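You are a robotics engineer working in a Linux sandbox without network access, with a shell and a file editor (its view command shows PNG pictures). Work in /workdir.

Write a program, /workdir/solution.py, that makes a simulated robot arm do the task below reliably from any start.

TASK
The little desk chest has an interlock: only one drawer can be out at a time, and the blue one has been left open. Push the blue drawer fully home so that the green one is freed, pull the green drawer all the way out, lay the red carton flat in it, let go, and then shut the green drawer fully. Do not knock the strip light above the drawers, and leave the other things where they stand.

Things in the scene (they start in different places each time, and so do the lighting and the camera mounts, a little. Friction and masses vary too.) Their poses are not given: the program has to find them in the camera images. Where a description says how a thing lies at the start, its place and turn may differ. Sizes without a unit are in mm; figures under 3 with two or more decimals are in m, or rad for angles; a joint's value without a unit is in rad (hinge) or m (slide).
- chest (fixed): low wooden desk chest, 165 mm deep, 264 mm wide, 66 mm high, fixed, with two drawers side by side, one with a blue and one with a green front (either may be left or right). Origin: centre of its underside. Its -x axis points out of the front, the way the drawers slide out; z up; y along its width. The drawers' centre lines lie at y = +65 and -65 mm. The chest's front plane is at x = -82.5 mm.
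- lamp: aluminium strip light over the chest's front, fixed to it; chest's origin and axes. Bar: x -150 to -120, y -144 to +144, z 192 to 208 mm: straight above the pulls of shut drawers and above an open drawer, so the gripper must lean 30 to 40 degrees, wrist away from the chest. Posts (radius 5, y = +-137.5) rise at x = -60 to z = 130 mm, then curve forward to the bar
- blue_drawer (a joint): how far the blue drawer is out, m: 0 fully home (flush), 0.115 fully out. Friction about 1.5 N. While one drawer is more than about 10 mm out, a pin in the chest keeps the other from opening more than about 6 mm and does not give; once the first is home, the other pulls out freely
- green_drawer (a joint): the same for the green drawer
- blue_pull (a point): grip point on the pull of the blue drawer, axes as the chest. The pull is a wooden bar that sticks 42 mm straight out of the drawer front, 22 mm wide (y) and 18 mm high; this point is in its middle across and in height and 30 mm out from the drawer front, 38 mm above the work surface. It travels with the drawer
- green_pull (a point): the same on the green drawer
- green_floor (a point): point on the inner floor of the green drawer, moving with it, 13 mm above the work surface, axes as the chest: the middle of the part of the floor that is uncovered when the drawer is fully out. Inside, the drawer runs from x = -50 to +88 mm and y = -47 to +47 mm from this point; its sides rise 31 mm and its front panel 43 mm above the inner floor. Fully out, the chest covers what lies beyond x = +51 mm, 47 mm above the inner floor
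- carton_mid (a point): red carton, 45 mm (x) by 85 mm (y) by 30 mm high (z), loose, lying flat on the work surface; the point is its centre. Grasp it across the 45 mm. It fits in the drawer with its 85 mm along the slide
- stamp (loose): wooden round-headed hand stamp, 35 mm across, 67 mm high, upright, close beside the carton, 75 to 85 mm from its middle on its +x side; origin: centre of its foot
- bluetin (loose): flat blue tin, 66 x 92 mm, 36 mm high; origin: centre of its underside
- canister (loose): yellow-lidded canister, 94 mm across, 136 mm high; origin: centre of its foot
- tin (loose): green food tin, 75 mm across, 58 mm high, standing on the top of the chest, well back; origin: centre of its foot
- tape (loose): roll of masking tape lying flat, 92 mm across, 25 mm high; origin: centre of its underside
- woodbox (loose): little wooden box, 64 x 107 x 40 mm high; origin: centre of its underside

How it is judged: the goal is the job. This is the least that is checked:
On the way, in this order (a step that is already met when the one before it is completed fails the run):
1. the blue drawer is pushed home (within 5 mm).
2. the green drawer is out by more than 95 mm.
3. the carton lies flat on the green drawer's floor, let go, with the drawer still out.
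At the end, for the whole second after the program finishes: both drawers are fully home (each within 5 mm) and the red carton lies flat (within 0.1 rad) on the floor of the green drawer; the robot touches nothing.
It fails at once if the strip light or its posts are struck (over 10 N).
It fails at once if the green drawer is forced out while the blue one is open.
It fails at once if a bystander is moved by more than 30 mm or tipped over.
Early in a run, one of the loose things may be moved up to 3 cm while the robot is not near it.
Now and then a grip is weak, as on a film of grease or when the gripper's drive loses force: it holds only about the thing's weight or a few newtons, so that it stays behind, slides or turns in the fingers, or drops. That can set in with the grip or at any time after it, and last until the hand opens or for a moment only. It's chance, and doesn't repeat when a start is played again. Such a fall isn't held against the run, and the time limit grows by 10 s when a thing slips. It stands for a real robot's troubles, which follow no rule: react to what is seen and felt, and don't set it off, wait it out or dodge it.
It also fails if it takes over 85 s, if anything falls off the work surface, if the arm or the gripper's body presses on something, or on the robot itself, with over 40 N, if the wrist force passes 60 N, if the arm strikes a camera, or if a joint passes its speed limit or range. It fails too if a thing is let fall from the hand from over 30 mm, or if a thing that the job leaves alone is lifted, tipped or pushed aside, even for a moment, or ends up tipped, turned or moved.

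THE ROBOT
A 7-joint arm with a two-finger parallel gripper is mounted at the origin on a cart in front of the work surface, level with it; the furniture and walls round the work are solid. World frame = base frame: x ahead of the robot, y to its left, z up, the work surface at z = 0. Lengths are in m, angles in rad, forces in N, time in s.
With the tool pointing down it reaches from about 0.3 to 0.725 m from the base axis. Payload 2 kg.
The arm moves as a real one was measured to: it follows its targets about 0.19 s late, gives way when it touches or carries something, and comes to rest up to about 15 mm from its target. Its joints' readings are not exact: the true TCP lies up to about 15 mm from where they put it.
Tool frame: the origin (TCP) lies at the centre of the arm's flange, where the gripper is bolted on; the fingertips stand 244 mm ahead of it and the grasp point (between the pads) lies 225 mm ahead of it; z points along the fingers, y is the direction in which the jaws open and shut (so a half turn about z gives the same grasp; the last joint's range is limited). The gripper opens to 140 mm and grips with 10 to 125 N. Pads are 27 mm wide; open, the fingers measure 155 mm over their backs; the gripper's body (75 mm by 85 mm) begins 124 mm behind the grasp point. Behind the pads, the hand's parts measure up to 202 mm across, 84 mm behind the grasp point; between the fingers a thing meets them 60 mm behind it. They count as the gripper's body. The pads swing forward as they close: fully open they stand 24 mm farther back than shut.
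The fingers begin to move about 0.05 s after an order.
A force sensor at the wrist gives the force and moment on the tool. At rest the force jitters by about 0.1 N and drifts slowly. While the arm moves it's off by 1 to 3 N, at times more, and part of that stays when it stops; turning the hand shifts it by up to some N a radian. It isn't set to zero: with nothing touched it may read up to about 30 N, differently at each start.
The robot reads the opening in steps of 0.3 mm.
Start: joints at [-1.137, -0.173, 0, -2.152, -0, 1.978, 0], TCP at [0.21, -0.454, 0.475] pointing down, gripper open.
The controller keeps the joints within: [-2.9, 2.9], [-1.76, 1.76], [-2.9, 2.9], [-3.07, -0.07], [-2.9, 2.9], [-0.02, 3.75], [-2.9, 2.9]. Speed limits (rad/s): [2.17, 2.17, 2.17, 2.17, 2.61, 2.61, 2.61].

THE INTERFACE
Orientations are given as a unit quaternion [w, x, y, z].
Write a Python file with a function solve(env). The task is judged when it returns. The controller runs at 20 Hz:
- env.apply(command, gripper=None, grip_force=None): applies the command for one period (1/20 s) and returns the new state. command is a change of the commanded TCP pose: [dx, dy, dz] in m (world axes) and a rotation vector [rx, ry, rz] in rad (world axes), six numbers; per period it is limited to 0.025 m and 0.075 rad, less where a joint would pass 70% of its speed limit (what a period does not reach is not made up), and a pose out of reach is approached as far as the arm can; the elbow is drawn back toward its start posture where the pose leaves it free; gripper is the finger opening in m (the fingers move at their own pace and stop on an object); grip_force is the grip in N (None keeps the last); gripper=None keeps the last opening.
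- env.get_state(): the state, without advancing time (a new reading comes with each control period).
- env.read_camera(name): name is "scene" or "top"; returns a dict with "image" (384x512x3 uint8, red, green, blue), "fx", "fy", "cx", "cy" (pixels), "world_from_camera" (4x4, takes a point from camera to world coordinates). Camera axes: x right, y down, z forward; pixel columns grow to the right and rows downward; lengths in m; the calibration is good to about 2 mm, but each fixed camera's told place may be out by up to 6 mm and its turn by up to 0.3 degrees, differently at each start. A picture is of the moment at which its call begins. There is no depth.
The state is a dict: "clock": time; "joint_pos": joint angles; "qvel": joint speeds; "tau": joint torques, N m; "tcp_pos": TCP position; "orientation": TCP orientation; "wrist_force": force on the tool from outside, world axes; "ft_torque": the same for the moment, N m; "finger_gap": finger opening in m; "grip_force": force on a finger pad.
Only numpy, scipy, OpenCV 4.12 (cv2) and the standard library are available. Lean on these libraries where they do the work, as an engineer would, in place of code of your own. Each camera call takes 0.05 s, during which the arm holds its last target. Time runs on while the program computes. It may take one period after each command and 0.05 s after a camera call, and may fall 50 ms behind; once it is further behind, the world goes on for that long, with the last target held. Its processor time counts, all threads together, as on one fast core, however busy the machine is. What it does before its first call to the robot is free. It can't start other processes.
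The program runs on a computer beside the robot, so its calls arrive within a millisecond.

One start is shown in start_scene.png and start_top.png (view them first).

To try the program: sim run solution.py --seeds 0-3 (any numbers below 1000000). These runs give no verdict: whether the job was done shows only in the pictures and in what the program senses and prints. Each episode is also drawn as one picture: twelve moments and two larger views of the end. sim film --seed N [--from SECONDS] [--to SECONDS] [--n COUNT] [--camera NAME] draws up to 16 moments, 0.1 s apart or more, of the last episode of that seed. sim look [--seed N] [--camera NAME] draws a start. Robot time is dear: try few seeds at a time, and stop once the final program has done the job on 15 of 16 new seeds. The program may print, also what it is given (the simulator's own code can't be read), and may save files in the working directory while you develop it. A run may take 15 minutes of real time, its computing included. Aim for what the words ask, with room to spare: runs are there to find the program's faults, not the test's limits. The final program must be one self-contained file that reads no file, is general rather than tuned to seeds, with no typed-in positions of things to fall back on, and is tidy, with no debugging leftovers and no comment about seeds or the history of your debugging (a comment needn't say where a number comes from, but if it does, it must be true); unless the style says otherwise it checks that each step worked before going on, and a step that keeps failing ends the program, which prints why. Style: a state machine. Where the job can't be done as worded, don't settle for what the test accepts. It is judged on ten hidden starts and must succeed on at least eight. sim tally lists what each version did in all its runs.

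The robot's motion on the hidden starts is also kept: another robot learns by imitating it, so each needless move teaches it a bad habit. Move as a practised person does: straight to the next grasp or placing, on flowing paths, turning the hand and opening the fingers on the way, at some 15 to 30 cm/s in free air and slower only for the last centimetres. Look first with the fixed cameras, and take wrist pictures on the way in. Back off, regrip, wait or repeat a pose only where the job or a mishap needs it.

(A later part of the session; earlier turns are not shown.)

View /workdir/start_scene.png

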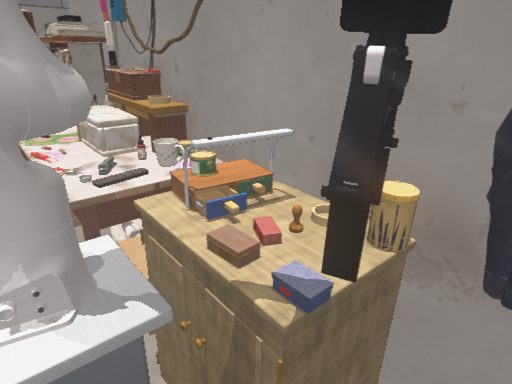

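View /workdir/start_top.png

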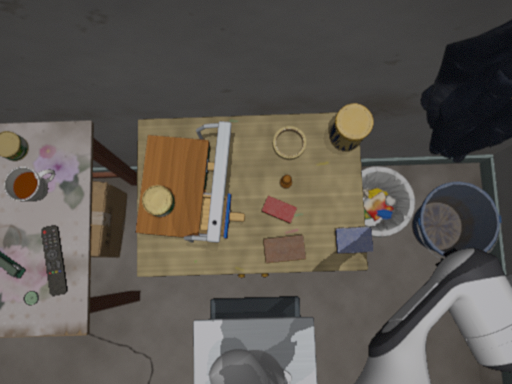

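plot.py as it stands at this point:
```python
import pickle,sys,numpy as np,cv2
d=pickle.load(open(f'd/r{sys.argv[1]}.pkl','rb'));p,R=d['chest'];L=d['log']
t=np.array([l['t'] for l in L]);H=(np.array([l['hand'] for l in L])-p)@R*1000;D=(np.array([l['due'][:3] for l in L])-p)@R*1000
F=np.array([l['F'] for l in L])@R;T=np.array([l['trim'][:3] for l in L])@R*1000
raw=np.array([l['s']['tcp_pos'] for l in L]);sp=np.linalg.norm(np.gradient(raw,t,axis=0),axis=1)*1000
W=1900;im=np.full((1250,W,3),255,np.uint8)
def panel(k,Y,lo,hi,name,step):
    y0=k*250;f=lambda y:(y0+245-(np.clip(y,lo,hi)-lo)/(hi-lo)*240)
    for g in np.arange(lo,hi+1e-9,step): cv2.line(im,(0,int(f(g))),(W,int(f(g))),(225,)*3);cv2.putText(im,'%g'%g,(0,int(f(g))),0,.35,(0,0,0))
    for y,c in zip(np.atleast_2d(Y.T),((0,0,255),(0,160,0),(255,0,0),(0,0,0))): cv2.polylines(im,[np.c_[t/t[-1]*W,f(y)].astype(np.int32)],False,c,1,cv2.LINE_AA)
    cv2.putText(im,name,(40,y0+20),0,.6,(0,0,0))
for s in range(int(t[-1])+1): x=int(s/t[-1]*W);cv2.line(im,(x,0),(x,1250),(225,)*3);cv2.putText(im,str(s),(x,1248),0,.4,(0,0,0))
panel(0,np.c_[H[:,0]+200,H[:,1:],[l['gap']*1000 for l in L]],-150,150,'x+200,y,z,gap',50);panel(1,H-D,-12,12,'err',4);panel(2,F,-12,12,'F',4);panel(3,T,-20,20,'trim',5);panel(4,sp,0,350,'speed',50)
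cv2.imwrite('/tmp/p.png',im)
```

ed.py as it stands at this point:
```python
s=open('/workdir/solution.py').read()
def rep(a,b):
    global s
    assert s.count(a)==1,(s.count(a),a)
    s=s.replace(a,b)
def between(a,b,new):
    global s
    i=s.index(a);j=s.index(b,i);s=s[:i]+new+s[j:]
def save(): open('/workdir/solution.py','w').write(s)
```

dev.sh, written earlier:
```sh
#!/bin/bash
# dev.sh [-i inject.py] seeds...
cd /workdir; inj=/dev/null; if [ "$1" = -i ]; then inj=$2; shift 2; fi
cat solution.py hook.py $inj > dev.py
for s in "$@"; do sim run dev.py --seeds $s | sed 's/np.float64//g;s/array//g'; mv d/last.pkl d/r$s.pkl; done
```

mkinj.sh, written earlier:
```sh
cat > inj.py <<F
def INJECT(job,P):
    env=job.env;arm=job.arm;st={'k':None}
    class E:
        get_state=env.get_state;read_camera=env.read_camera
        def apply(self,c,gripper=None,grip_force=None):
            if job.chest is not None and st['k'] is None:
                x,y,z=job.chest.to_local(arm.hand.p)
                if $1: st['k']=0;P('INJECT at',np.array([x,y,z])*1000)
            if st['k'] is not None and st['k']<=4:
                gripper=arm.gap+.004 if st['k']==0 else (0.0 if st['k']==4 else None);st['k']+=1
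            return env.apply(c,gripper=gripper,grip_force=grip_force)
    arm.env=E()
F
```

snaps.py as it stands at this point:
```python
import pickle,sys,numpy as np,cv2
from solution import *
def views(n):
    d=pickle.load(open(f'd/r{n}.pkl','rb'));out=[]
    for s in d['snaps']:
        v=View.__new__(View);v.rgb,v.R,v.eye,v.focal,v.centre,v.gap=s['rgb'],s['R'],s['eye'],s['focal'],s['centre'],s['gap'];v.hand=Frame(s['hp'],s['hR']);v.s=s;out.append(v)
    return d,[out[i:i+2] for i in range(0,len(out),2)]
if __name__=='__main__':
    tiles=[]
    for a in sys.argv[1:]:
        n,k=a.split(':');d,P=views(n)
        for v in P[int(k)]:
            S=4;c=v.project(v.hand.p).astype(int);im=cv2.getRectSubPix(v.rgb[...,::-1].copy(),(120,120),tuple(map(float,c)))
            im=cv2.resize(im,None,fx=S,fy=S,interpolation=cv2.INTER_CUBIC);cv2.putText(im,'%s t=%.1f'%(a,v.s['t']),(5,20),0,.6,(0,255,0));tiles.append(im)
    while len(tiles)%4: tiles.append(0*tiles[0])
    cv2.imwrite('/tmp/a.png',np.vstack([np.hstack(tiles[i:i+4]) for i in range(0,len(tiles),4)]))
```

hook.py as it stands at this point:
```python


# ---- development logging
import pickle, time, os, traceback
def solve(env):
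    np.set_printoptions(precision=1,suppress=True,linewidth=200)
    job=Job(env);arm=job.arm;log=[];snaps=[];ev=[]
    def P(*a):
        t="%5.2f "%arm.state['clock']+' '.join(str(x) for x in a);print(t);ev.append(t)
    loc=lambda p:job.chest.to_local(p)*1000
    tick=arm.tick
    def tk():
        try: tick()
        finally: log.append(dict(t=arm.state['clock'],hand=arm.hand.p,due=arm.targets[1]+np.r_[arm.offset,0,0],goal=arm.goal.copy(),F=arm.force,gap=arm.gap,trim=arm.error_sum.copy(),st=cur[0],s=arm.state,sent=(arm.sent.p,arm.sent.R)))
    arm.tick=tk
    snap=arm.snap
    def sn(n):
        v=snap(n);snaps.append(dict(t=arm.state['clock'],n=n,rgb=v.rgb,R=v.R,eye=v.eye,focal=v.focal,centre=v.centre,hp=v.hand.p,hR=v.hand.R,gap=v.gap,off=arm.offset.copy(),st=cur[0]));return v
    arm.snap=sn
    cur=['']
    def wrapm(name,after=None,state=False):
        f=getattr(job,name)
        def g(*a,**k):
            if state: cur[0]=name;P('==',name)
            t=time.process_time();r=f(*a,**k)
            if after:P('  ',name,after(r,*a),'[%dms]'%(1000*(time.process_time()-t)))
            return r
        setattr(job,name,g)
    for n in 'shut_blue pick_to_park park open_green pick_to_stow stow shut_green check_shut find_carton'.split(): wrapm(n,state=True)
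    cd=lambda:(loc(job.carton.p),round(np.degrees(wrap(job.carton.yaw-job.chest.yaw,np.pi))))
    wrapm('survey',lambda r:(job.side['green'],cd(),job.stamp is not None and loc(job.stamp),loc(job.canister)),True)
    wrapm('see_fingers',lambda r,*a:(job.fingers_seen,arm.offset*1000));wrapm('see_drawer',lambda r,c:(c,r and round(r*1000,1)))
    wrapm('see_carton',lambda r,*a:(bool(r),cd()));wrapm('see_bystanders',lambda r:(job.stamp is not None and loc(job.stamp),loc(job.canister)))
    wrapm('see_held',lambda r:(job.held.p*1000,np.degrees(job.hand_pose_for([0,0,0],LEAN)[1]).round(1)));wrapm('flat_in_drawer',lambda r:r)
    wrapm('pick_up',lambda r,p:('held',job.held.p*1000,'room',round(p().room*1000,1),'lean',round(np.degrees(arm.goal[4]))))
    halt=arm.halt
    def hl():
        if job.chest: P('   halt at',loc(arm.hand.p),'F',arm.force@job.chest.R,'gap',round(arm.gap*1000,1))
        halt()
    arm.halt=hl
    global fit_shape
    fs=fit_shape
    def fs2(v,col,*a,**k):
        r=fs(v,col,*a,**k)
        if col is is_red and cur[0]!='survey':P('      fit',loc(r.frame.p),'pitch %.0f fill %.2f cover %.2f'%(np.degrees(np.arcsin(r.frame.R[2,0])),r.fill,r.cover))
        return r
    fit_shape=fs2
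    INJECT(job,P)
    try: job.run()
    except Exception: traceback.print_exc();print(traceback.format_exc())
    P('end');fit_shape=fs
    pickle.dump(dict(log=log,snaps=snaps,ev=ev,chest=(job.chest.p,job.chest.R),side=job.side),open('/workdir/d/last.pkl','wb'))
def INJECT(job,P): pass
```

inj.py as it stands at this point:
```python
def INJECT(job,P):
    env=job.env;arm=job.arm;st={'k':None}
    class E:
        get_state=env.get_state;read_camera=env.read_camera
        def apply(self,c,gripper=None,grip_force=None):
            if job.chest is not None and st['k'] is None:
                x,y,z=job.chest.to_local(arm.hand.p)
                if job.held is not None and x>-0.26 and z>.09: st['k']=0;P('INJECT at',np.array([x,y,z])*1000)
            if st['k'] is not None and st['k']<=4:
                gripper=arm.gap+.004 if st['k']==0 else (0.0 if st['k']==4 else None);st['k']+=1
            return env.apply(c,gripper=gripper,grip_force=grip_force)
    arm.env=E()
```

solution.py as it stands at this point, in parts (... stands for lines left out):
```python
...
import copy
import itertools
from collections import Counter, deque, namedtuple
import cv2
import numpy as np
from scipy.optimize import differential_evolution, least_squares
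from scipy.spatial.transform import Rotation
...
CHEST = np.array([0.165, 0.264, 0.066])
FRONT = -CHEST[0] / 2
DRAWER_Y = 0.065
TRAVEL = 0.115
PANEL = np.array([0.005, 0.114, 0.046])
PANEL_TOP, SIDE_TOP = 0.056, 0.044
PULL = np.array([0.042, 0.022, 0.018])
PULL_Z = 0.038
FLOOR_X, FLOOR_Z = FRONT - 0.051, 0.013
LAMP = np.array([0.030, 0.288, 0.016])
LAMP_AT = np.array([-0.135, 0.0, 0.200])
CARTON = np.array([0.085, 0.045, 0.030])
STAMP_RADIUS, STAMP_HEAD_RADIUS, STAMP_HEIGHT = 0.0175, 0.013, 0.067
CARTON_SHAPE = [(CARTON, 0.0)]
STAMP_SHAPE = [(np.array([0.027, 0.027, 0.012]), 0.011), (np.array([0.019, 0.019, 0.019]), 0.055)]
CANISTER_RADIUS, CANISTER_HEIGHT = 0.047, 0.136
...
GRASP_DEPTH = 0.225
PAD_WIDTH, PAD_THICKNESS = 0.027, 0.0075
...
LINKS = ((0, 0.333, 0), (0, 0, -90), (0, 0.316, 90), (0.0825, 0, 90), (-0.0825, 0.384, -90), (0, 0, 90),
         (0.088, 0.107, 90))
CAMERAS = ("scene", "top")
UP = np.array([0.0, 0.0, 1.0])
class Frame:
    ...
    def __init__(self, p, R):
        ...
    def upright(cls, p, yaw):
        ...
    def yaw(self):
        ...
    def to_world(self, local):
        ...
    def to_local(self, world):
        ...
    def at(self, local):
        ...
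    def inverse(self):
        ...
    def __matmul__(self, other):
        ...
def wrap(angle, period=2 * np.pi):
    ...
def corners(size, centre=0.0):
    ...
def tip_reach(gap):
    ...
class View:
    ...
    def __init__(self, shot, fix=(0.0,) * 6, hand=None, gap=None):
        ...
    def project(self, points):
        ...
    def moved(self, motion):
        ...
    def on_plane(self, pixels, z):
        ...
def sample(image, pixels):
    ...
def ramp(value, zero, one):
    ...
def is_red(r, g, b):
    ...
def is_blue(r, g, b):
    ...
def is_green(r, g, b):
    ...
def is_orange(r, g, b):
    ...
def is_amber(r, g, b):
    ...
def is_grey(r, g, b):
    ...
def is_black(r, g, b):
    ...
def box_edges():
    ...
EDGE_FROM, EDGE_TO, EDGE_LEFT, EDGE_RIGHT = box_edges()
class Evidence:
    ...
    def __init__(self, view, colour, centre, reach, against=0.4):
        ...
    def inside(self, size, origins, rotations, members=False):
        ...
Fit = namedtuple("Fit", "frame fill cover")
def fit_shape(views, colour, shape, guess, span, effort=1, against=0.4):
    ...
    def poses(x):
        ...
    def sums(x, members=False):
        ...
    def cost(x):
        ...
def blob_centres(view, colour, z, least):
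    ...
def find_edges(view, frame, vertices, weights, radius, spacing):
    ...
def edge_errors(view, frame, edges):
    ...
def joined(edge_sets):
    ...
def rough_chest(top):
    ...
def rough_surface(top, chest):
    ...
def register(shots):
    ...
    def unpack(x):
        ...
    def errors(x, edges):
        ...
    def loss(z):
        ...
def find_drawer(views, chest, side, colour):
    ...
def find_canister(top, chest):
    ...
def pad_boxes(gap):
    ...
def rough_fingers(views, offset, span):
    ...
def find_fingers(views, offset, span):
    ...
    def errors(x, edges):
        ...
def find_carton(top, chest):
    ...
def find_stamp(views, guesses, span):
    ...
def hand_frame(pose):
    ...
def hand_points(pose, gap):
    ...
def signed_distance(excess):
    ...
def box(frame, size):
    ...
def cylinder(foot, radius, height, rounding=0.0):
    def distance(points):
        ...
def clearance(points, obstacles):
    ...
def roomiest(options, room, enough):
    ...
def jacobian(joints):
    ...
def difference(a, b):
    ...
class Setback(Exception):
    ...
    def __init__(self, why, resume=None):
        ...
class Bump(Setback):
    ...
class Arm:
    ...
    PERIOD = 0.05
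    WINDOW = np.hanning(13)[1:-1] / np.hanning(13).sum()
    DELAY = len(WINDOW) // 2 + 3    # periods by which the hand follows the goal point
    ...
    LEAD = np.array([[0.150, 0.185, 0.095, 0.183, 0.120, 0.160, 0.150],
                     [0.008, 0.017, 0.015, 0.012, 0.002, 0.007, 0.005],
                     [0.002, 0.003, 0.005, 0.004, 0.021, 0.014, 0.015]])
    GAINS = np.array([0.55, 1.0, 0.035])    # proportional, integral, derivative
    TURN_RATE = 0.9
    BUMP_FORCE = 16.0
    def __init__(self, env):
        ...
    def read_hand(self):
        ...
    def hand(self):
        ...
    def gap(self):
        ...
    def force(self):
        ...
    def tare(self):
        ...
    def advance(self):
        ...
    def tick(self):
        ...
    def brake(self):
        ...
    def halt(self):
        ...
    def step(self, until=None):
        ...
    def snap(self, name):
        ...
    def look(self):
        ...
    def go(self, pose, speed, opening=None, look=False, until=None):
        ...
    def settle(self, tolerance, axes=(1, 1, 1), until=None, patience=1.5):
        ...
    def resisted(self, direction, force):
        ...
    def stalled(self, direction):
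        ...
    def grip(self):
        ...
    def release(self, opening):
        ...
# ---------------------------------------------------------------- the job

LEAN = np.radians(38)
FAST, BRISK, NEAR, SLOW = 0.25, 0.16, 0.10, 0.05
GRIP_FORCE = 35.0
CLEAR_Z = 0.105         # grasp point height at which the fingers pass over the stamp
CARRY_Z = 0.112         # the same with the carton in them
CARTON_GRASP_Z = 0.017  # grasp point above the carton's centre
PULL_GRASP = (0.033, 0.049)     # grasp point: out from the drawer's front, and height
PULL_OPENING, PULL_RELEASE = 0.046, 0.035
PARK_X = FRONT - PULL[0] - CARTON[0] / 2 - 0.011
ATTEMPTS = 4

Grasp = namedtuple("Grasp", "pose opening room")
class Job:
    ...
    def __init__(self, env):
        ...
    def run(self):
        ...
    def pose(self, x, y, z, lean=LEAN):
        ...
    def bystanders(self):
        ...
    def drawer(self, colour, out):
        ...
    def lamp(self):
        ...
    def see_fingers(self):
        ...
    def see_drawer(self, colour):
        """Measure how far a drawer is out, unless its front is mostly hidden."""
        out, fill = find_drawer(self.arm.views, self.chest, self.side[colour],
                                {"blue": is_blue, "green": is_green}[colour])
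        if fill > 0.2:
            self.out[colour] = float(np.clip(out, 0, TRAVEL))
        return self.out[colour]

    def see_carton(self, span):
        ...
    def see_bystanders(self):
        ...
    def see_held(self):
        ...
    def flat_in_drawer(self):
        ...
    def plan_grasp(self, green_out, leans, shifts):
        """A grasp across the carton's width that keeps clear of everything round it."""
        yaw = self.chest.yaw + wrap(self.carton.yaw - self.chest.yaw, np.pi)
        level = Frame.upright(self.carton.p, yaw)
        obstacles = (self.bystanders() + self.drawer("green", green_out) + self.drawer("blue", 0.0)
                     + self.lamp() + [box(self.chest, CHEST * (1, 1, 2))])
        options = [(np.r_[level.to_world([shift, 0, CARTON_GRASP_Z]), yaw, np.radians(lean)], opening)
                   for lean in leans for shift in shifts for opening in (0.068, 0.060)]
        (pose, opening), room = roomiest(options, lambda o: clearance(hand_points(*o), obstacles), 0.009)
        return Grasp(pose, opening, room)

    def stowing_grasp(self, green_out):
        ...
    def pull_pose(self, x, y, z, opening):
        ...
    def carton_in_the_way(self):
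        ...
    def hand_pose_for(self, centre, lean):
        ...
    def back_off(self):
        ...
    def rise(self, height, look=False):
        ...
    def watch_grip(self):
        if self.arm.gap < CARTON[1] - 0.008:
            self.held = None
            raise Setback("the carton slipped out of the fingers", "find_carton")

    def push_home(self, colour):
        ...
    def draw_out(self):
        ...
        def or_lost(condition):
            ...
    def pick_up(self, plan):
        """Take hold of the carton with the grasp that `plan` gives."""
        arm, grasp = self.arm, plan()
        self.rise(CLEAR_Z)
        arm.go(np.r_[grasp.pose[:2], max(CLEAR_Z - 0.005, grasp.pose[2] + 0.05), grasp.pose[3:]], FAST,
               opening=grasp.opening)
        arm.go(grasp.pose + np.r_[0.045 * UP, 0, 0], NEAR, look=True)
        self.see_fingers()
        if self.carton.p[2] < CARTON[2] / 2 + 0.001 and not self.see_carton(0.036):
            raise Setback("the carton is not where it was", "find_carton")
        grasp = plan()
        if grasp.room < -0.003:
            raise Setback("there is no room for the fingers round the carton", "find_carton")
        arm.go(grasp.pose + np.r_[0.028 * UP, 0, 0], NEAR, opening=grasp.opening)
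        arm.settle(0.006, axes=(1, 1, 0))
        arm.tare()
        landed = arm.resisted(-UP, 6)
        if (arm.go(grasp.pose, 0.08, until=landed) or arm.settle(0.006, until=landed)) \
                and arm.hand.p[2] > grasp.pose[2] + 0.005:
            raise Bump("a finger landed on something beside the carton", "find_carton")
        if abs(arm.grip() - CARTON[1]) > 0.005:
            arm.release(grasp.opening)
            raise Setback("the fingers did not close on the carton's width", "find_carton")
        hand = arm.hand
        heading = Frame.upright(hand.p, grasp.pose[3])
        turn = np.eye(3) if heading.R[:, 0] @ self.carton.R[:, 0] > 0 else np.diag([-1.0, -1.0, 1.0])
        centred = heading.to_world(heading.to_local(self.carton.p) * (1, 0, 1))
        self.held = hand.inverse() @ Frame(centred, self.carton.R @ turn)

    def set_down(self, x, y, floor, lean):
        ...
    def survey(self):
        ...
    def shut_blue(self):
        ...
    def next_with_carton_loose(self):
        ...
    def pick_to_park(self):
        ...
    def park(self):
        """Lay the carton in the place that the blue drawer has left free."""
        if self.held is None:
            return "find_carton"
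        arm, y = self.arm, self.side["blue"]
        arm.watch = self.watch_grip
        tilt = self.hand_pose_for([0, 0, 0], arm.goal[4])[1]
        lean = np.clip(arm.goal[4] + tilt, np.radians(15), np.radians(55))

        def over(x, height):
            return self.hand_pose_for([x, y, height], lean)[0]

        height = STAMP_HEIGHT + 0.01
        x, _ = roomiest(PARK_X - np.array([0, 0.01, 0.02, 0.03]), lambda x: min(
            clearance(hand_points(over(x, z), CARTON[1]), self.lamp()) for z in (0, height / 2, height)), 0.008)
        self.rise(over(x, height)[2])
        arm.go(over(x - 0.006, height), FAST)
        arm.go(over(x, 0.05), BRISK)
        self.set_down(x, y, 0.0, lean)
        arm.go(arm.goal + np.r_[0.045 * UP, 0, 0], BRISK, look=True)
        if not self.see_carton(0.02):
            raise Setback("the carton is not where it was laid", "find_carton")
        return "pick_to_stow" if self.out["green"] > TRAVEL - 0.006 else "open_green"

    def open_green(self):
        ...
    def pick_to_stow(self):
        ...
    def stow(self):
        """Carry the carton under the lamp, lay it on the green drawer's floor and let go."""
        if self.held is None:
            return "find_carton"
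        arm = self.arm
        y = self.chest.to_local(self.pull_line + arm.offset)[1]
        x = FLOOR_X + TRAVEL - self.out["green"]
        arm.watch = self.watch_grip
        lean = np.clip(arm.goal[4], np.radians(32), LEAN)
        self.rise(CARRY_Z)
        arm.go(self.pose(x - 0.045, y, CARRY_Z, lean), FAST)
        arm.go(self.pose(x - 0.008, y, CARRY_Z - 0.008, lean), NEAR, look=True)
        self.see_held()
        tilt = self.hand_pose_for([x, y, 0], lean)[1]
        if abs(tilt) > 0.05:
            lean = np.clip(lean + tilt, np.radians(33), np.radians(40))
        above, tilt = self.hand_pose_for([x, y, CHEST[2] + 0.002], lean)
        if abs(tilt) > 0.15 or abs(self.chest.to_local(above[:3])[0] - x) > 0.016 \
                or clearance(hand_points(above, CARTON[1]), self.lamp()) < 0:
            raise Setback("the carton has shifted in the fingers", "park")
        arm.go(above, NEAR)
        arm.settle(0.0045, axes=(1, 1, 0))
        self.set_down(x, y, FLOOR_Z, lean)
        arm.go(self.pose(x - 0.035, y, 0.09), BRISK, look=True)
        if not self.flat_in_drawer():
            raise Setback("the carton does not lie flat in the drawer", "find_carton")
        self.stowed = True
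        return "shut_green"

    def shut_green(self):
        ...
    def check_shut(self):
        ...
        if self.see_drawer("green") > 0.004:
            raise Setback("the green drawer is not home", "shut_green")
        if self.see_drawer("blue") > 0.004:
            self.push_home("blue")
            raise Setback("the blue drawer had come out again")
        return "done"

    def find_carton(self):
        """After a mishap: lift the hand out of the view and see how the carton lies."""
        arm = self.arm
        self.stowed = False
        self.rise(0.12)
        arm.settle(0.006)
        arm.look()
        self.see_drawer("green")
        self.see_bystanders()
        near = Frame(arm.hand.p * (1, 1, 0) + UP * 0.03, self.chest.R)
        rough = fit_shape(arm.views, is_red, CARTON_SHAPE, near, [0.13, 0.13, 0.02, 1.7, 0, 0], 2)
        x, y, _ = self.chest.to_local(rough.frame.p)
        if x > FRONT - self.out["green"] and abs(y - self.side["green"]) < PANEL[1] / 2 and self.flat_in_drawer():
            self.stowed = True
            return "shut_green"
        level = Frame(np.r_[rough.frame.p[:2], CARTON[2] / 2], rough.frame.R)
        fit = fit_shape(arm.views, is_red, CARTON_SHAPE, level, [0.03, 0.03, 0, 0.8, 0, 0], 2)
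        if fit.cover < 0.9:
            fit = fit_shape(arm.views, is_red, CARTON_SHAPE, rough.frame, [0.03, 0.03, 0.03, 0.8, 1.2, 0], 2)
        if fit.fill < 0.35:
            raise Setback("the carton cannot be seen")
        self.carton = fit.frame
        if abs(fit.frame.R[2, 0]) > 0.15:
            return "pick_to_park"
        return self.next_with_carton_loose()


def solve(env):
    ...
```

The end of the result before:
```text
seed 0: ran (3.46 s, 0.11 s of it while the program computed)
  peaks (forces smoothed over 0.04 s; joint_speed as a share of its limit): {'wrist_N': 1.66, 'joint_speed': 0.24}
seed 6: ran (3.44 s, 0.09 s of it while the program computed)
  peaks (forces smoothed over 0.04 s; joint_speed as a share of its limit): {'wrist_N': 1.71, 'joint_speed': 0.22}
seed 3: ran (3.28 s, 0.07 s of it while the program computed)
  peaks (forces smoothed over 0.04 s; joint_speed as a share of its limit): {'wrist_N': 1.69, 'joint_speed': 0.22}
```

```bash
cd /workdir; python3 -c "
import pickle
for n in(0,6,3): print(*pickle.load(open(f'd/r{n}.pkl','rb'))['ev'],sep='\n')"; grep -n "see_fingers\|fingers_seen" solution.py hook.py; sed -n '/def push_home/,/def draw_out/p' solution.py
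```

```text
 0.00 == survey
 0.00    see_drawer ('blue', 62.0) [7ms]
 0.00    survey (0.065, (array([-336.4,  -25.1,   15. ]), -27), array([-352.7, -105.7,    0. ]), array([-440., -185.,    0.])) [549ms]
 0.00 == shut_blue
 2.16 end
 0.00 == survey
 0.00    see_drawer ('blue', 63.4) [4ms]
 0.00    survey (-0.065, (array([-325.9,   -4.2,   15. ]), -11), array([-337.2,  -87.8,    0. ]), array([-470., -200.,    0.])) [468ms]
 0.00 == shut_blue
 2.14 end
 0.00 == survey
 0.00    see_drawer ('blue', 91.2) [4ms]
 0.00    survey (0.065, (array([-383.6,   34.8,   15. ]), -58), array([-429.9,  -32. ,    0. ]), array([-440., -134.,    0.])) [462ms]
 0.00 == shut_blue
 1.98 end
solution.py:761:        self.fingers_seen = self.stowed = False
solution.py:807:    def see_fingers(self):
solution.py:808:        offset = find_fingers(self.arm.views, self.arm.offset, 0.009 if self.fingers_seen else 0.028)
solution.py:810:            self.arm.offset, self.fingers_seen = offset, True
solution.py:927:        first = not self.fingers_seen
solution.py:930:            self.see_fingers()
solution.py:931:            if not self.fingers_seen:
solution.py:938:            self.see_fingers()
solution.py:980:        self.see_fingers()
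hook.py:32:    wrapm('see_fingers',lambda r,*a:(job.fingers_seen,arm.offset*1000));wrapm('see_drawer',lambda r,c:(c,r and round(r*1000,1)))
    def push_home(self, colour):
        """Push a drawer's front with the shut fingertips, beside its pull, until it meets its stop."""
        arm, middle = self.arm, self.side[colour]
        nose = tip_reach(0) * np.sin(LEAN) + PAD_WIDTH / 2 * np.cos(LEAN)
        x = FRONT - self.out[colour] - nose - 0.012
        obstacles = self.bystanders() + ([] if self.stowed else [box(self.carton, CARTON)])
        y, _ = roomiest([middle - np.sign(middle) * 0.034, middle + np.sign(middle) * 0.034],
                        lambda y: clearance(hand_points(self.pose(x, y, 0.052), 0), obstacles), 0.012)
        first = not self.fingers_seen
        if first:
            arm.go(self.pose(x - 0.03, y, 0.125), FAST, opening=0.0, look=True)
            self.see_fingers()
            if not self.fingers_seen:
                raise Setback("the fingers cannot be made out")
        else:
            self.rise(0.09)
            arm.go(self.pose(min(x - 0.003, -0.16), y, 0.09), BRISK, opening=0.0)
        arm.go(self.pose(x, y, 0.052), BRISK, look=first)
        if first:
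            self.see_fingers()
        arm.tare()
        inward = self.chest.R[:, 0]
        stopped = (arm.go(self.pose(FRONT - nose - 0.010, y, 0.038), 0.13, until=arm.resisted(inward, 10))
                   or arm.go(self.pose(FRONT - nose + 0.014, y, 0.038), SLOW, until=arm.stalled(inward))
                   or arm.settle(0, until=arm.stalled(inward)))
        self.out[colour] = max(FRONT - nose - self.chest.to_local(arm.hand.p)[0], 0.0)
        clear_of_pull = FRONT - self.out[colour] - PULL[0] - nose - 0.014
        arm.go(self.pose(clear_of_pull, y, 0.062), BRISK, look=True)
        if not stopped:
            raise Setback(f"the {colour} drawer's stop was not felt")

    def draw_out(self):
```

```bash
cd /workdir; python3 -c "
from snaps import *
d,P=views(0);print(cv2.__version__,len(P),find_fingers(P[0],np.zeros(3),.028))"; wc -l solution.py; grep -n "^def \|^class \|    def " solution.py | awk -F'[:(]' '{print $2}' | sort | uniq -d; sed -i 's/traceback.print_exc();print(traceback.format_exc())/P("EXC",traceback.format_exc())/' hook.py
```

```text
1192 solution.py
    def __init__
    def errors
Traceback (most recent call last):
  File "<string>", line 3, in <module>
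    d,P=views(0);print(cv2.__version__,len(P),find_fingers(P[0],np.zeros(3),.028))
                                                           ~^^^
IndexError: list index out of range
```

```bash
cd /workdir; sed -i 's/get_state=env.get_state;read_camera=env.read_camera/get_state=staticmethod(env.get_state);read_camera=staticmethod(env.read_camera)/' mkinj.sh
bash mkinj.sh "job.held is not None and x>-0.20 and z>.09"; ./dev.sh -i inj.py 0 | sed -n '1,2p;/INJECT\|EXC/,$p'
```

```text
seed 0: ran (21.87 s, 0.42 s of it while the program computed)
  peaks (forces smoothed over 0.04 s; joint_speed as a share of its limit): {'wrist_N': 17.25, 'joint_speed': 0.37}
    11.73 INJECT at [-198.6   53.4  108.6]
    11.88       fit [-208.4   45.9   90.7] pitch 1 fill 0.92 cover 0.96
    11.88    see_held (([11.5,  0. , 14.3]), (0.3)) [57ms]
    stow: the carton slipped out of the fingers
    12.13 == find_carton
    12.73    see_drawer ('green', 114.0) [5ms]
    12.73    see_bystanders (([-352.4, -105.3,    0. ]), ([-440., -185.,    0.])) [55ms]
    12.73       fit [-149.8   57.8   50. ] pitch 0 fill 0.66 cover 0.75
    12.73       fit [-141.5   63.1   28. ] pitch 0 fill 0.35 cover 0.58
    12.73    flat_in_drawer False [32ms]
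    12.73       fit [-138.2   57.4   15. ] pitch 0 fill 0.27 cover 0.43
    12.73       fit [-152.6   57.6   57.4] pitch -5 fill 0.73 cover 0.92
    12.73 == pick_to_park
    14.07    see_fingers (True, ([-1.7,  2.4,  2.2])) [39ms]
    pick_to_park: the fingers did not close on the carton's width
    15.67 == find_carton
    16.52    see_drawer ('green', 114.0) [2ms]
    16.52    see_bystanders (([-352.4, -105.5,    0. ]), ([-440., -185.,    0.])) [55ms]
    16.52       fit [-123.7   51.9   30.7] pitch 0 fill 0.56 cover 0.80
    16.52       fit [-123.4   51.5   28. ] pitch 0 fill 0.55 cover 0.96
    16.52    flat_in_drawer True [39ms]
    16.52 == shut_green
    19.68    halt at [-105.9   27.2   36.4] F [-5.9  0.9  2.1] gap 0.0
    20.07    see_drawer ('green', 0.3) [5ms]
    20.07 == check_shut
    20.57    see_drawer ('green', 0.5) [5ms]
    20.57    see_drawer ('blue', 3.1) [3ms]
    Done: the carton is in the green drawer and both drawers are shut.
    20.57 end
seed 0 drawn, picture: /workdir/pics/film_26_0.png
1 run
```

```bash
cd /workdir; sim film --seed 0 --from 11.6 --to 17 --n 16 --camera scene; python3 snaps.py 0:6 0:7 0:8 0:10; python3 plot.py 0; sim tally | tail -3
```

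View /tmp/a.png

View /tmp/p.png

```text
picture: /workdir/pics/part_0_0.png
version 11, dev.py: 1 runs, on seeds 3; peak wrist force 2 N, highest fall 0 mm, largest shift of a thing to be left alone 0 mm
version 12, dev.py: 1 runs, on seeds 0; peak wrist force 17 N, highest fall 8 mm, largest shift of a thing to be left alone 0 mm
The program as it stands hasn't run.
```

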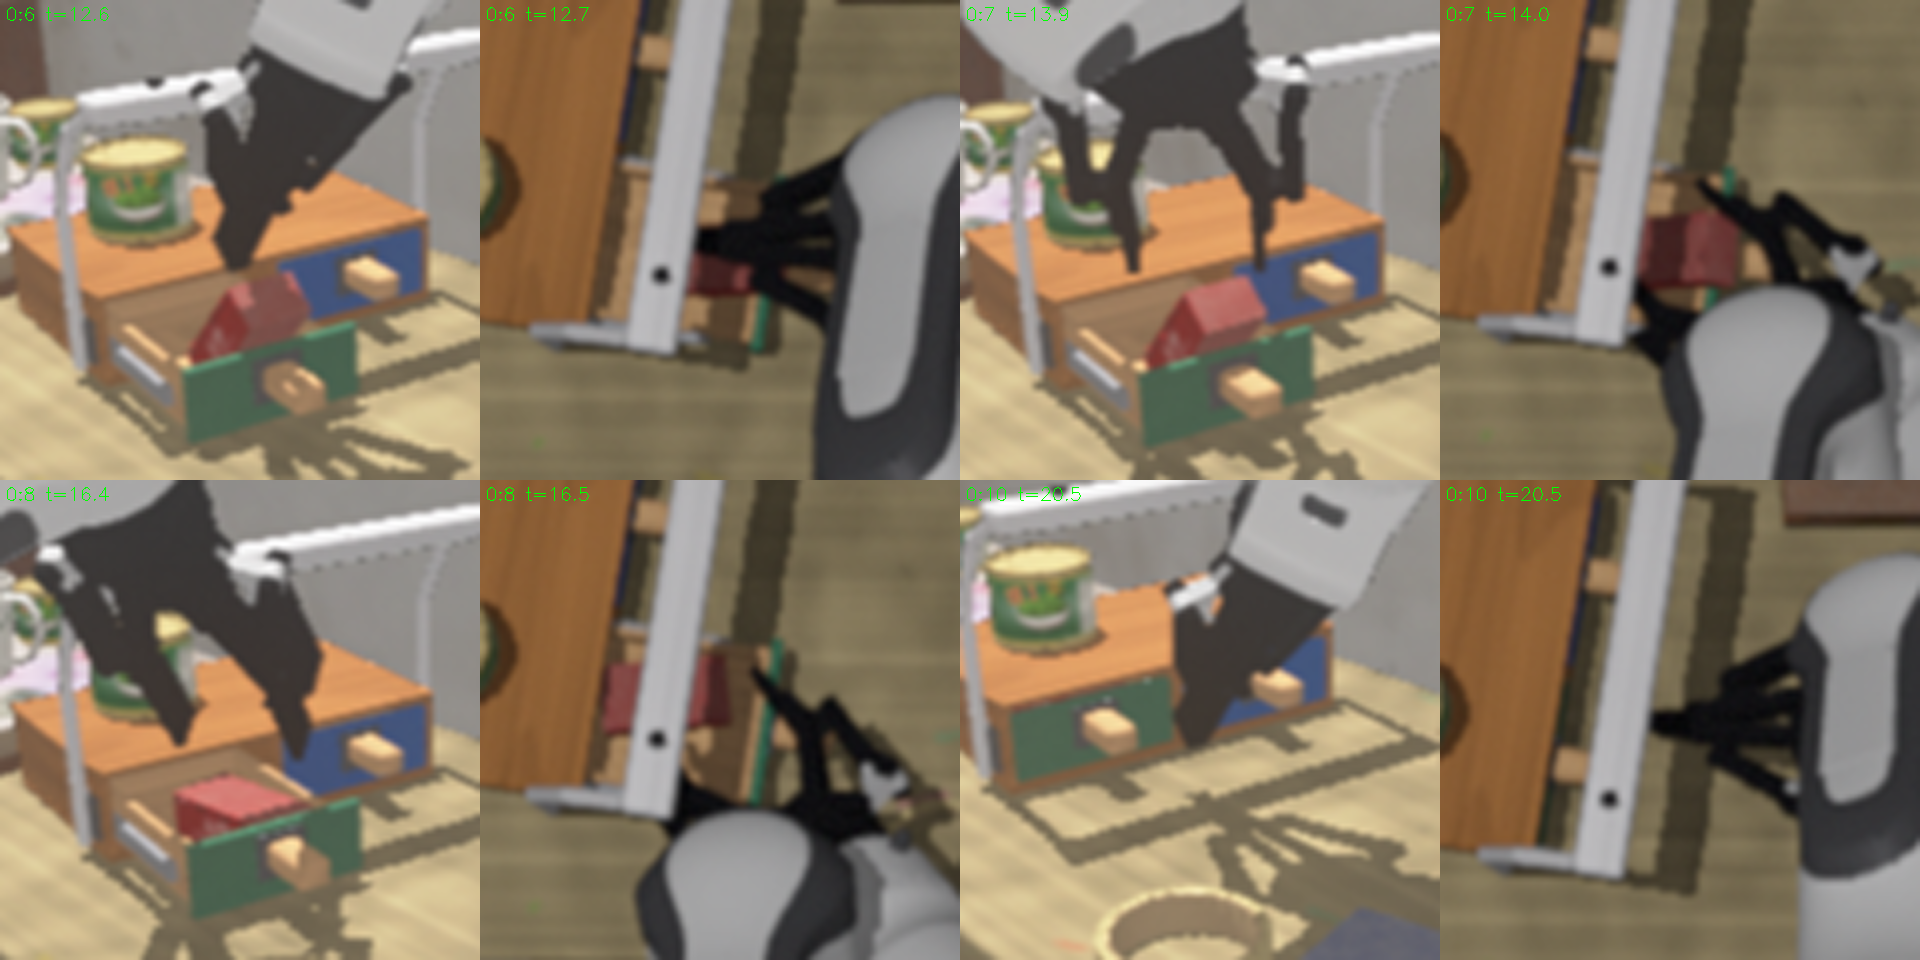

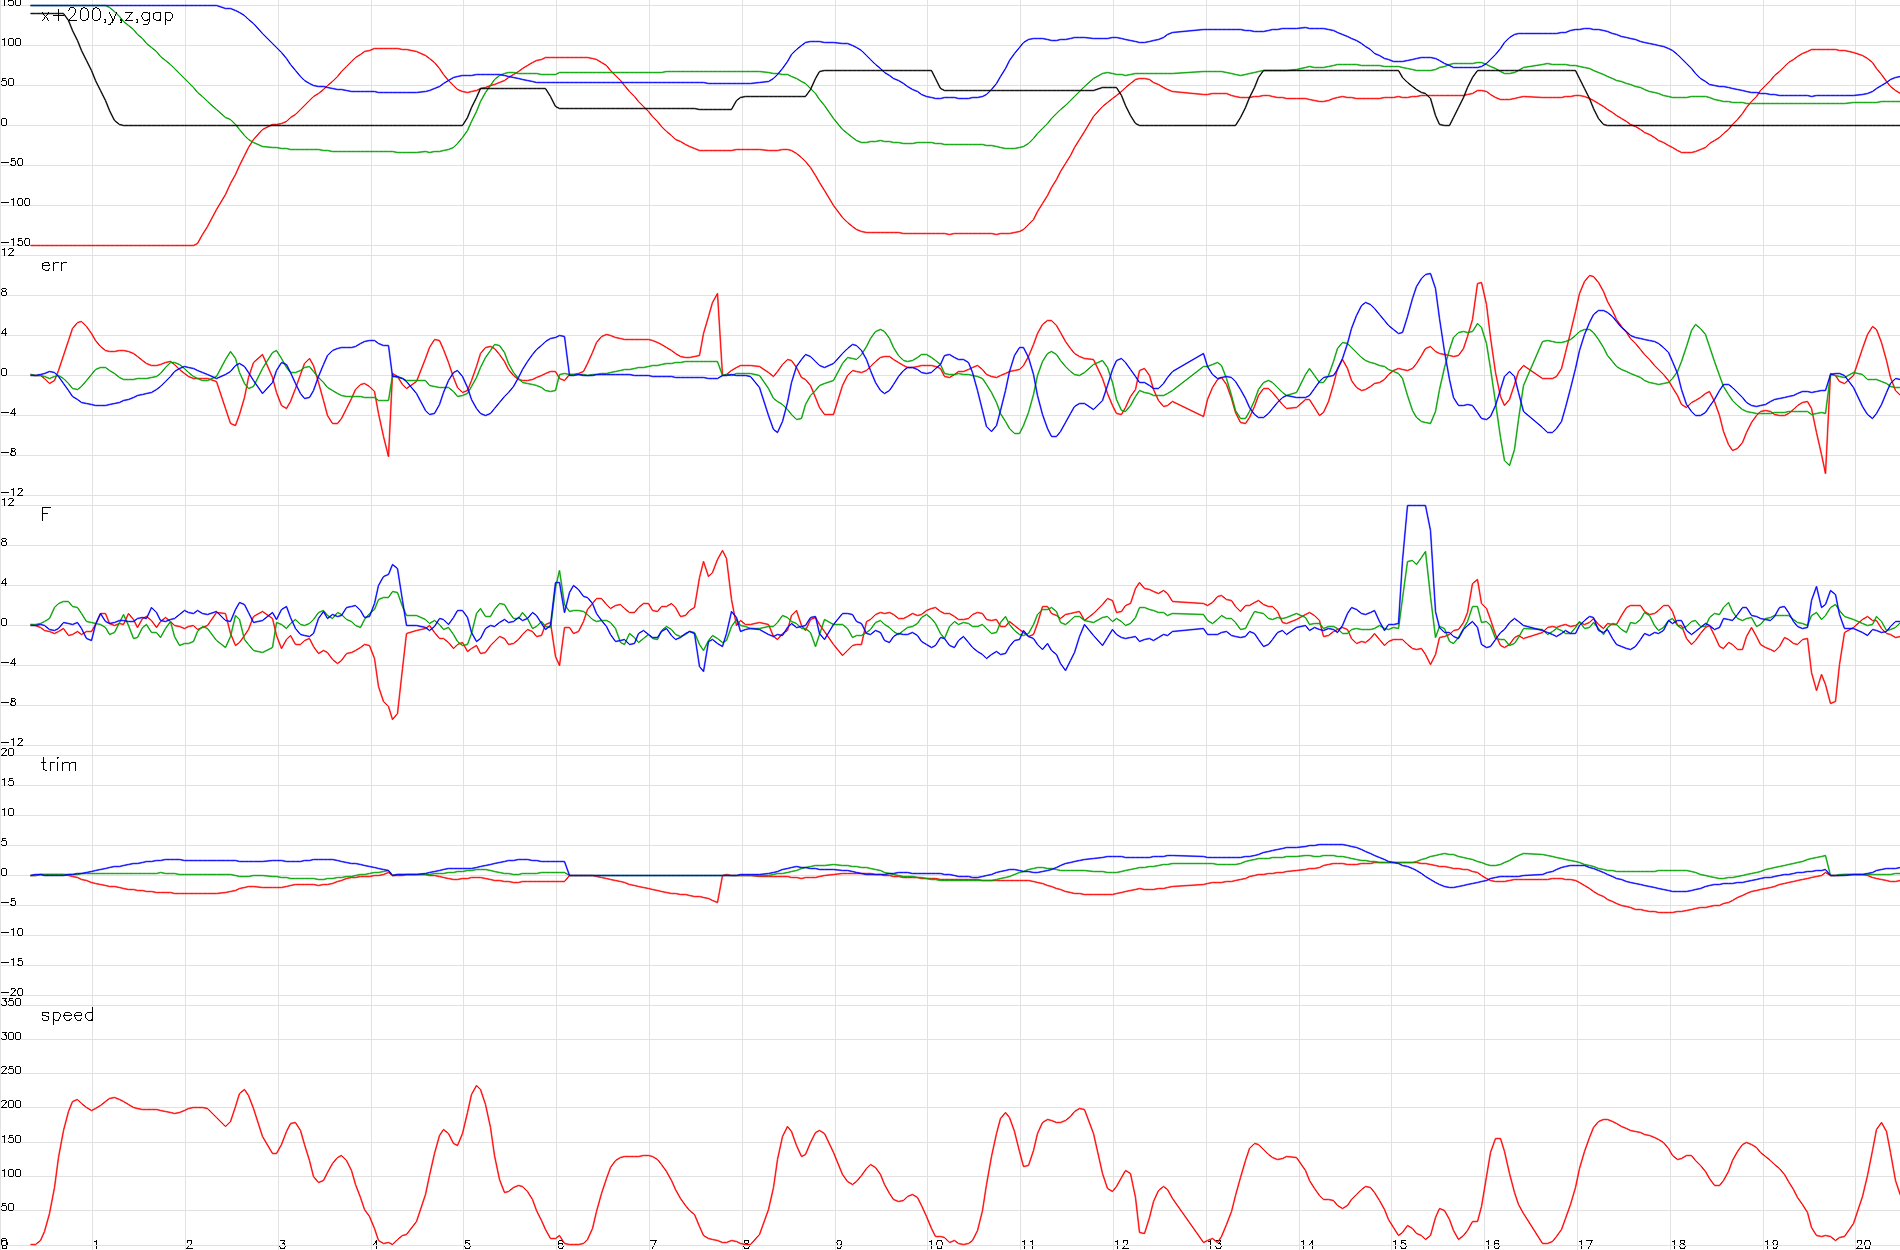

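```bash
cd /workdir; export OPENBLAS_NUM_THREADS=1; cat > t12.py <<'E'
from snaps import *
np.set_printoptions(precision=2,suppress=True,linewidth=200)
for n in (0,1,7,117,118,158):
    d,P=views(n);ch=Frame(*d['chest']);print(n,d['side']['green'])
    print('  ',' | '.join('%s b%.0f/%.2f g%.0f/%.2f'%(p[0].s['st'][:9],*np.array(find_drawer(p,ch,d['side']['blue'],is_blue))*[1000,1],*np.array(find_drawer(p,ch,d['side']['green'],is_green))*[1000,1]) for p in P if p[0].s['st'] in('shut_blue','open_green','shut_green','check_shut')))
d,P=views(0);ch=Frame(*d['chest'])
for k in(6,7,8):
  for ag in(.4,.1):
    for sp in([.04,.04,.035,.45,1.2,0],[.04,.04,.035,1.6,1.2,.8]):
        f=fit_shape(P[k],is_red,CARTON_SHAPE,ch.at([-.15,.058,.045]),sp,3,ag)
        print(k,ag,ch.to_local(f.frame.p)*1000,Rotation.from_matrix(ch.R.T@f.frame.R).as_euler('ZYX',degrees=True),round(f.fill,2),round(f.cover,3))
E
python3 t12.py
```

```text
0 0.065
   shut_blue b62/0.60 g0/0.57 | shut_blue b62/0.63 g0/0.57 | shut_blue b1/0.37 g0/0.57 | open_gree b3/0.04 g114/0.49 | shut_gree b2/0.44 g0/0.45 | check_shu b3/0.27 g0/0.58
1 0.065
   shut_blue b71/0.71 g-0/0.57 | shut_blue b-0/0.33 g-0/0.57 | open_gree b-1/0.41 g113/0.55 | shut_gree b0/0.38 g-1/0.45 | check_shu b0/0.19 g-0/0.57
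7 0.065
   shut_blue b111/0.68 g-1/0.51 | shut_blue b111/0.68 g-1/0.51 | shut_blue b-3/0.48 g-1/0.51 | open_gree b-2/0.42 g114/0.58 | shut_gree b6/0.18 g-1/0.47 | check_shu b-4/0.24 g-1/0.51
117 0.065
   shut_blue b107/0.62 g-0/0.59 | shut_blue b107/0.73 g-0/0.59 | shut_blue b-0/0.33 g-0/0.59 | open_gree b-1/0.34 g113/0.52 | shut_gree b1/0.31 g-0/0.49 | check_shu b-0/0.14 g-0/0.59
118 -0.065
   shut_blue b97/0.70 g-3/0.42 | shut_blue b-2/0.43 g-1/0.25 | open_gree b-1/0.52 g114/0.55 | shut_gree b-1/0.52 g-4/0.27 | check_shu b-1/0.52 g-3/0.48
158 0.065
   shut_blue b62/0.60 g-1/0.55 | shut_blue b62/0.71 g-1/0.55 | shut_blue b-2/0.32 g-1/0.55 | open_gree b-6/0.41 g114/0.53 | shut_gree b1/0.31 g-3/0.47 | check_shu b-3/0.16 g-1/0.55
6 0.4 [-165.09   68.41   63.79] [ 4.13 34.86  0.  ] 0.81 0.933
6 0.4 [-165.28   68.68   63.68] [ 4.53 35.08 -0.04] 0.81 0.935
6 0.1 [-168.5    68.48   58.47] [ 5.94 47.06  0.  ] 0.69 0.964
6 0.1 [-167.9    68.28   58.88] [ 7.65 44.76  3.37] 0.69 0.965
7 0.4 [-166.71   68.38   61.38] [ 4.21 39.97  0.  ] 0.77 0.953
7 0.4 [-165.23   69.     61.13] [ 8.59 39.13  1.52] 0.76 0.955
7 0.1 [-169.06   68.17   58.33] [ 6.96 47.63 -0.  ] 0.81 0.961
7 0.1 [-167.8    68.2    61.69] [ 13.2   28.89 -34.46] 0.67 0.97
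8 0.4 [-123.03   54.17   41.71] [ 9.8  20.03  0.  ] 0.73 0.94
8 0.4 [-124.09   53.86   42.12] [11.86 26.43 12.82] 0.74 0.937
8 0.1 [-123.64   53.11   36.4 ] [12.02 10.51  0.  ] 0.63 0.951
8 0.1 [-124.02   53.13   36.86] [11.76 11.49  1.85] 0.65 0.95
```

```bash
cd /workdir; python3 - <<'E'
from ed import *
rep("arm.goal[4] + tilt","arm.goal[4] - tilt")
rep("np.clip(lean + tilt","np.clip(lean - tilt")
rep("if fill > 0.2:","if fill > 0.28:")
rep("CARTON_GRASP_Z = 0.017  # grasp point above the carton's centre","CARTON_GRASP_Z = 0.032  # grasp point height on the carton lying on the work surface")
between("        level = Frame.upright(self.carton.p, yaw)","        return Grasp(",'''        middle = Frame.upright([*self.carton.p[:2], max(CARTON_GRASP_Z, self.carton.p[2] + 0.005)], yaw)
        obstacles = (self.bystanders() + self.drawer("green", green_out) + self.drawer("blue", 0.0)
                     + self.lamp() + [box(self.chest, CHEST * (1, 1, 2))])

        def room(option):
            points = hand_points(*option)
            return min(clearance(points, obstacles), clearance(points + 0.05 * UP, self.lamp()))

        options = [(np.r_[middle.to_world([shift, 0, 0]), yaw, np.radians(lean)], opening)
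                   for lean in leans for shift in shifts for opening in (0.068, 0.060)]
        (pose, opening), room = roomiest(options, room, 0.009)
''')
between("    def find_carton(self):","\n\ndef solve",'''    def recover_carton(self):
        """After a mishap: see how the carton lies now, and go on from there."""
        arm, self.stowed = self.arm, False
        self.rise(CLEAR_Z)
        x, y, z = self.chest.to_local(arm.goal[:3])
        near = self.chest.at([x, y, 0.035])
        if x > -0.27 and (abs(y - self.side["green"]) < 0.08 or self.hidden_before):
            arm.go(self.pose(-0.27, y, 0.12), FAST)     # out of the cameras' way
        arm.settle(0.006)
        arm.look()
        self.see_drawer("green")
        self.see_bystanders()
        self.hidden_before = True
        rough = fit_shape(arm.views, is_red, CARTON_SHAPE, near, [0.16, 0.16, 0.02, 1.7, 0, 0], 2).frame
        x, y, _ = self.chest.to_local(rough.p)
        if x > FRONT - self.out["green"] and abs(y - self.side["green"]) < PANEL[1] / 2 and self.flat_in_drawer():
            self.stowed = True
            return "shut_green"
        flat = fit_shape(arm.views, is_red, CARTON_SHAPE, self.chest.at([x, y, CARTON[2] / 2]),
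                         [0.04, 0.04, 0, 1.7, 0, 0], 2)
        loose = fit_shape(arm.views, is_red, CARTON_SHAPE, self.chest.at([x, y, 0.045]),
                          [0.04, 0.04, 0.035, 1.7, 1.2, 0], 3)
        fit = flat if flat.cover > loose.cover - 0.06 else loose
        if fit.fill < 0.45:
            raise Setback("the carton cannot be seen")
        self.carton, self.hidden_before = fit.frame, False
        return self.next_with_carton_loose() if fit is flat else "pick_to_park"
''')
import ed
ed.s=ed.s.replace('"find_carton"','"recover_carton"')
rep("self.fingers_seen = self.stowed = False","self.fingers_seen = self.stowed = self.hidden_before = False")
save()
E
sed -i 's/check_shut find_carton/check_shut recover_carton/' hook.py
bash mkinj.sh "job.held is not None and x>-0.20 and z>.09"; ./dev.sh -i inj.py 0 | sed -n '1,2p;/INJECT\|EXC/,$p'; bash mkinj.sh "job.held is not None and x>-0.235 and z>.09"; ./dev.sh -i inj.py 6 | sed -n '1,2p;/INJECT\|EXC/,$p';  bash mkinj.sh "job.held is not None and x>-0.30 and z>.09"; ./dev.sh -i inj.py 3 | sed -n '1,2p;/INJECT\|EXC/,$p'
```

```text
seed 0: ran (30.92 s, 0.33 s of it while the program computed)
  peaks (forces smoothed over 0.04 s; joint_speed as a share of its limit): {'wrist_N': 10.99, 'joint_speed': 0.42}
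    11.68 INJECT at [-198.6   53.2  108.6]
    11.82       fit [-208.6   46.3   91.4] pitch -1 fill 0.92 cover 0.96
    11.82    see_held (([11.2,  0. , 13.7]), (-1.0)) [32ms]
    stow: the carton slipped out of the fingers
    12.07 == recover_carton
    13.07    see_drawer ('green', 114.3) [2ms]
    13.07    see_bystanders (([-352.5, -105.5,    0. ]), ([-440., -185.,    0.])) [55ms]
    13.07       fit [-163.8   67.4   55. ] pitch 0 fill 0.71 cover 0.72
    13.07       fit [-143.8   61.1   28. ] pitch 0 fill 0.49 cover 0.57
    13.07    flat_in_drawer False [51ms]
    13.07       fit [-162.2   63.4   15. ] pitch 0 fill 0.74 cover 0.55
    13.07       fit [-163.9   69.1   60.7] pitch -36 fill 0.81 cover 0.97
    13.07 == pick_to_park
    13.93    see_fingers (True, ([-0.3,  4.4,  3.7])) [31ms]
    15.07    pick_up ('held', ([ 3.8, -0. ,  6. ]), 'room', (5.3), 'lean', 38) [468ms]
    15.07 == park
    16.88    halt at [-181.4  -63.7   44.7] F [-1.3  1.7  4.6] gap 44.2
    park: the carton caught on the way down
    17.57 == park
    18.82    halt at [-182.5  -61.6   44.8] F [-2.9  0.9  7.2] gap 44.2
    park: the carton caught on the way down
    19.52 == park
    20.82    halt at [-183.9  -62.2   44.3] F [-1.8  2.1  6.1] gap 44.2
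    21.23       fit [-193.2  -63.7   15. ] pitch 0 fill 0.95 cover 0.99
    21.23    see_carton (True, (([-193.2,  -63.7,   15. ]), 1)) [47ms]
    21.23 == pick_to_stow
    21.93    see_fingers (True, ([-1.2,  3. ,  5.3])) [55ms]
    21.93       fit [-193.   -63.8   15. ] pitch 0 fill 0.91 cover 0.97
    21.93    see_carton (True, (([-193. ,  -63.8,   15. ]), 1)) [48ms]
    23.02    pick_up ('held', ([10.9, -0. , 16.8]), 'room', (30.2), 'lean', 38) [281ms]
    23.02 == stow
    24.48       fit [-181.2   31.6   90. ] pitch 1 fill 0.77 cover 0.96
    24.48    see_held (([11. ,  0. , 14.5]), (0.0)) [36ms]
    25.93    halt at [-134.3   67.8   47.6] F [-1.   2.   4.7] gap 43.3
    26.38       fit [-132.6   66.8   28. ] pitch 0 fill 0.55 cover 0.92
    26.38    flat_in_drawer True [43ms]
    26.38 == shut_green
    28.73    halt at [-105.1   27.5   37.3] F [-7.   0.4  3.2] gap 0.0
    29.12    see_drawer ('green', 0.3) [4ms]
    29.12 == check_shut
    29.62    see_drawer ('green', 0.5) [5ms]
    29.62    see_drawer ('blue', 1.1) [4ms]
    Done: the carton is in the green drawer and both drawers are shut.
    29.62 end
seed 0 drawn, picture: /workdir/pics/film_27_0.png
1 run
seed 6: ran (26.71 s, 0.21 s of it while the program computed)
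  peaks (forces smoothed over 0.04 s; joint_speed as a share of its limit): {'wrist_N': 11.58, 'joint_speed': 0.4}
    11.28 INJECT at [-232.5  -43.9  114.3]
    11.57       fit [-225.4  -43.1   95.6] pitch -1 fill 0.77 cover 0.97
    11.57    see_held (([23.1,  0. ,  5.1]), (-0.2)) [54ms]
    stow: the carton has shifted in the fingers
    11.57 == park
    park: the carton slipped out of the fingers
    11.72 == recover_carton
    12.68    see_drawer ('green', 113.7) [3ms]
    12.68    see_bystanders (([-336. ,  -88.5,    0. ]), ([-470., -206.,    0.])) [63ms]
    12.68       fit [-208.8  -53.3   55. ] pitch 0 fill 0.92 cover 0.76
    12.68       fit [-206.9  -61.9   15. ] pitch 0 fill 0.95 cover 0.59
    12.68       fit [-209.7  -49.5   70.1] pitch 14 fill 0.92 cover 0.98
    12.68 == pick_to_park
    13.21    see_fingers (True, ([-2.7,  9.1,  3.9])) [30ms]
    14.36    pick_up ('held', ([-5.5, -0. , 11.9]), 'room', (10.7), 'lean', 38) [251ms]
    14.36 == park
    16.11    halt at [-189.9   64.8   27.1] F [-2.2  3.1  7. ] gap 43.9
    16.51       fit [-179.1   64.9   15. ] pitch 0 fill 0.74 cover 0.98
    16.51    see_carton (True, (([-179.1,   64.9,   15. ]), 1)) [34ms]
    16.51 == pick_to_stow
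    17.26    see_fingers (True, ([-2.7,  9.1,  3.9])) [23ms]
    17.26       fit [-179.7   66.8   15. ] pitch 0 fill 0.94 cover 0.97
    17.26    see_carton (True, (([-179.7,   66.8,   15. ]), -2)) [34ms]
    18.41    pick_up ('held', ([11.9,  0. , 16.7]), 'room', (27.6), 'lean', 38) [258ms]
    18.41 == stow
    19.86       fit [-175.1  -31.4   95.7] pitch -1 fill 0.79 cover 0.98
    19.86    see_held (([10. ,  0. , 18.2]), (-0.7)) [50ms]
    22.21       fit [-136.3  -64.7   28. ] pitch 0 fill 0.46 cover 0.98
    22.21    flat_in_drawer True [29ms]
    22.21 == shut_green
    24.51    halt at [-103.2  -34.8   41.1] F [-9.1  1.8  6.1] gap 0.0
    24.91    see_drawer ('green', 0.0) [3ms]
    24.91 == check_shut
    25.41    see_drawer ('green', 0.0) [3ms]
    25.41    see_drawer ('blue', 0.0) [7ms]
    Done: the carton is in the green drawer and both drawers are shut.
    25.41 end
seed 6 drawn, picture: /workdir/pics/film_28_6.png
1 run
seed 3: ran (25.01 s, 0.51 s of it while the program computed)
  peaks (forces smoothed over 0.04 s; joint_speed as a share of its limit): {'wrist_N': 9.75, 'joint_speed': 0.32}
    11.97 INJECT at [-293.5   48.7  111.2]
    stow: the carton slipped out of the fingers
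    12.32 == recover_carton
    13.07    see_drawer ('green', 113.6) [4ms]
    13.07    see_bystanders (([-429.6,  -32.1,    0. ]), ([-440., -134.,    0.])) [50ms]
    13.07       fit [-274.8   31.1   23.1] pitch 0 fill 0.87 cover 0.71
    13.07       fit [-270.9   27.5   15. ] pitch 0 fill 0.87 cover 0.89
    13.07       fit [-266.8   22.9   14.8] pitch -67 fill 0.85 cover 0.88
    13.07 == pick_to_park
    14.07    see_fingers (True, ([-1.9,  6.6,  4.3])) [30ms]
    14.07       fit [-275.    28.4   15. ] pitch 0 fill 0.82 cover 0.87
    14.07    see_carton (True, (([-275. ,   28.4,   15. ]), -30)) [32ms]
    pick_to_park: the fingers did not close on the carton's width
    15.57 == recover_carton
    16.52    see_drawer ('green', 113.6) [7ms]
    16.52    see_bystanders (([-430.1,  -32.1,    0. ]), ([-440., -134.,    0.])) [64ms]
    16.52       fit [-277.9   29.4   28.5] pitch 0 fill 0.84 cover 0.77
    16.52       fit [-277.4   26.8   15. ] pitch 0 fill 0.80 cover 0.89
    16.52       fit [-278.7   29.7   27.5] pitch 15 fill 0.78 cover 0.97
    16.52 == pick_to_park
    17.08    see_fingers (True, ([-0.9,  6.7,  4.5])) [45ms]
    pick_to_park: the fingers did not close on the carton's width
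    18.33 == recover_carton
    19.28    see_drawer ('green', 113.6) [3ms]
    19.28    see_bystanders (([-430.1,  -32.2,    0. ]), ([-440., -134.,    0.])) [52ms]
    19.28       fit [-278.7   28.6   20.6] pitch 0 fill 0.72 cover 0.77
    19.28       fit [-275.6   28.1   15. ] pitch 0 fill 0.70 cover 0.89
    19.28       fit [-278.    28.3   24.7] pitch 11 fill 0.71 cover 0.96
    19.28 == pick_to_park
    19.84    see_fingers (True, ([-2.1,  5.4,  5. ])) [50ms]
    pick_to_park: the fingers did not close on the carton's width
    21.04 == recover_carton
    21.99    see_drawer ('green', 113.6) [3ms]
    21.99    see_bystanders (([-430.1,  -32.2,    0. ]), ([-440., -134.,    0.])) [44ms]
    21.99       fit [-276.2   32.7   21.7] pitch 0 fill 0.68 cover 0.72
    21.99       fit [-274.5   28.8   15. ] pitch 0 fill 0.68 cover 0.88
    21.99       fit [-275.1   32.    24.8] pitch 12 fill 0.67 cover 0.96
    21.99 == pick_to_park
    22.51    see_fingers (True, ([-3. ,  5.3,  3.9])) [46ms]
    pick_to_park: the fingers did not close on the carton's width
    Giving up: pick_to_park failed 4 times, last because the fingers did not close on the carton's width.
    23.71 end
seed 3 drawn, picture: /workdir/pics/film_29_3.png
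1 run
```

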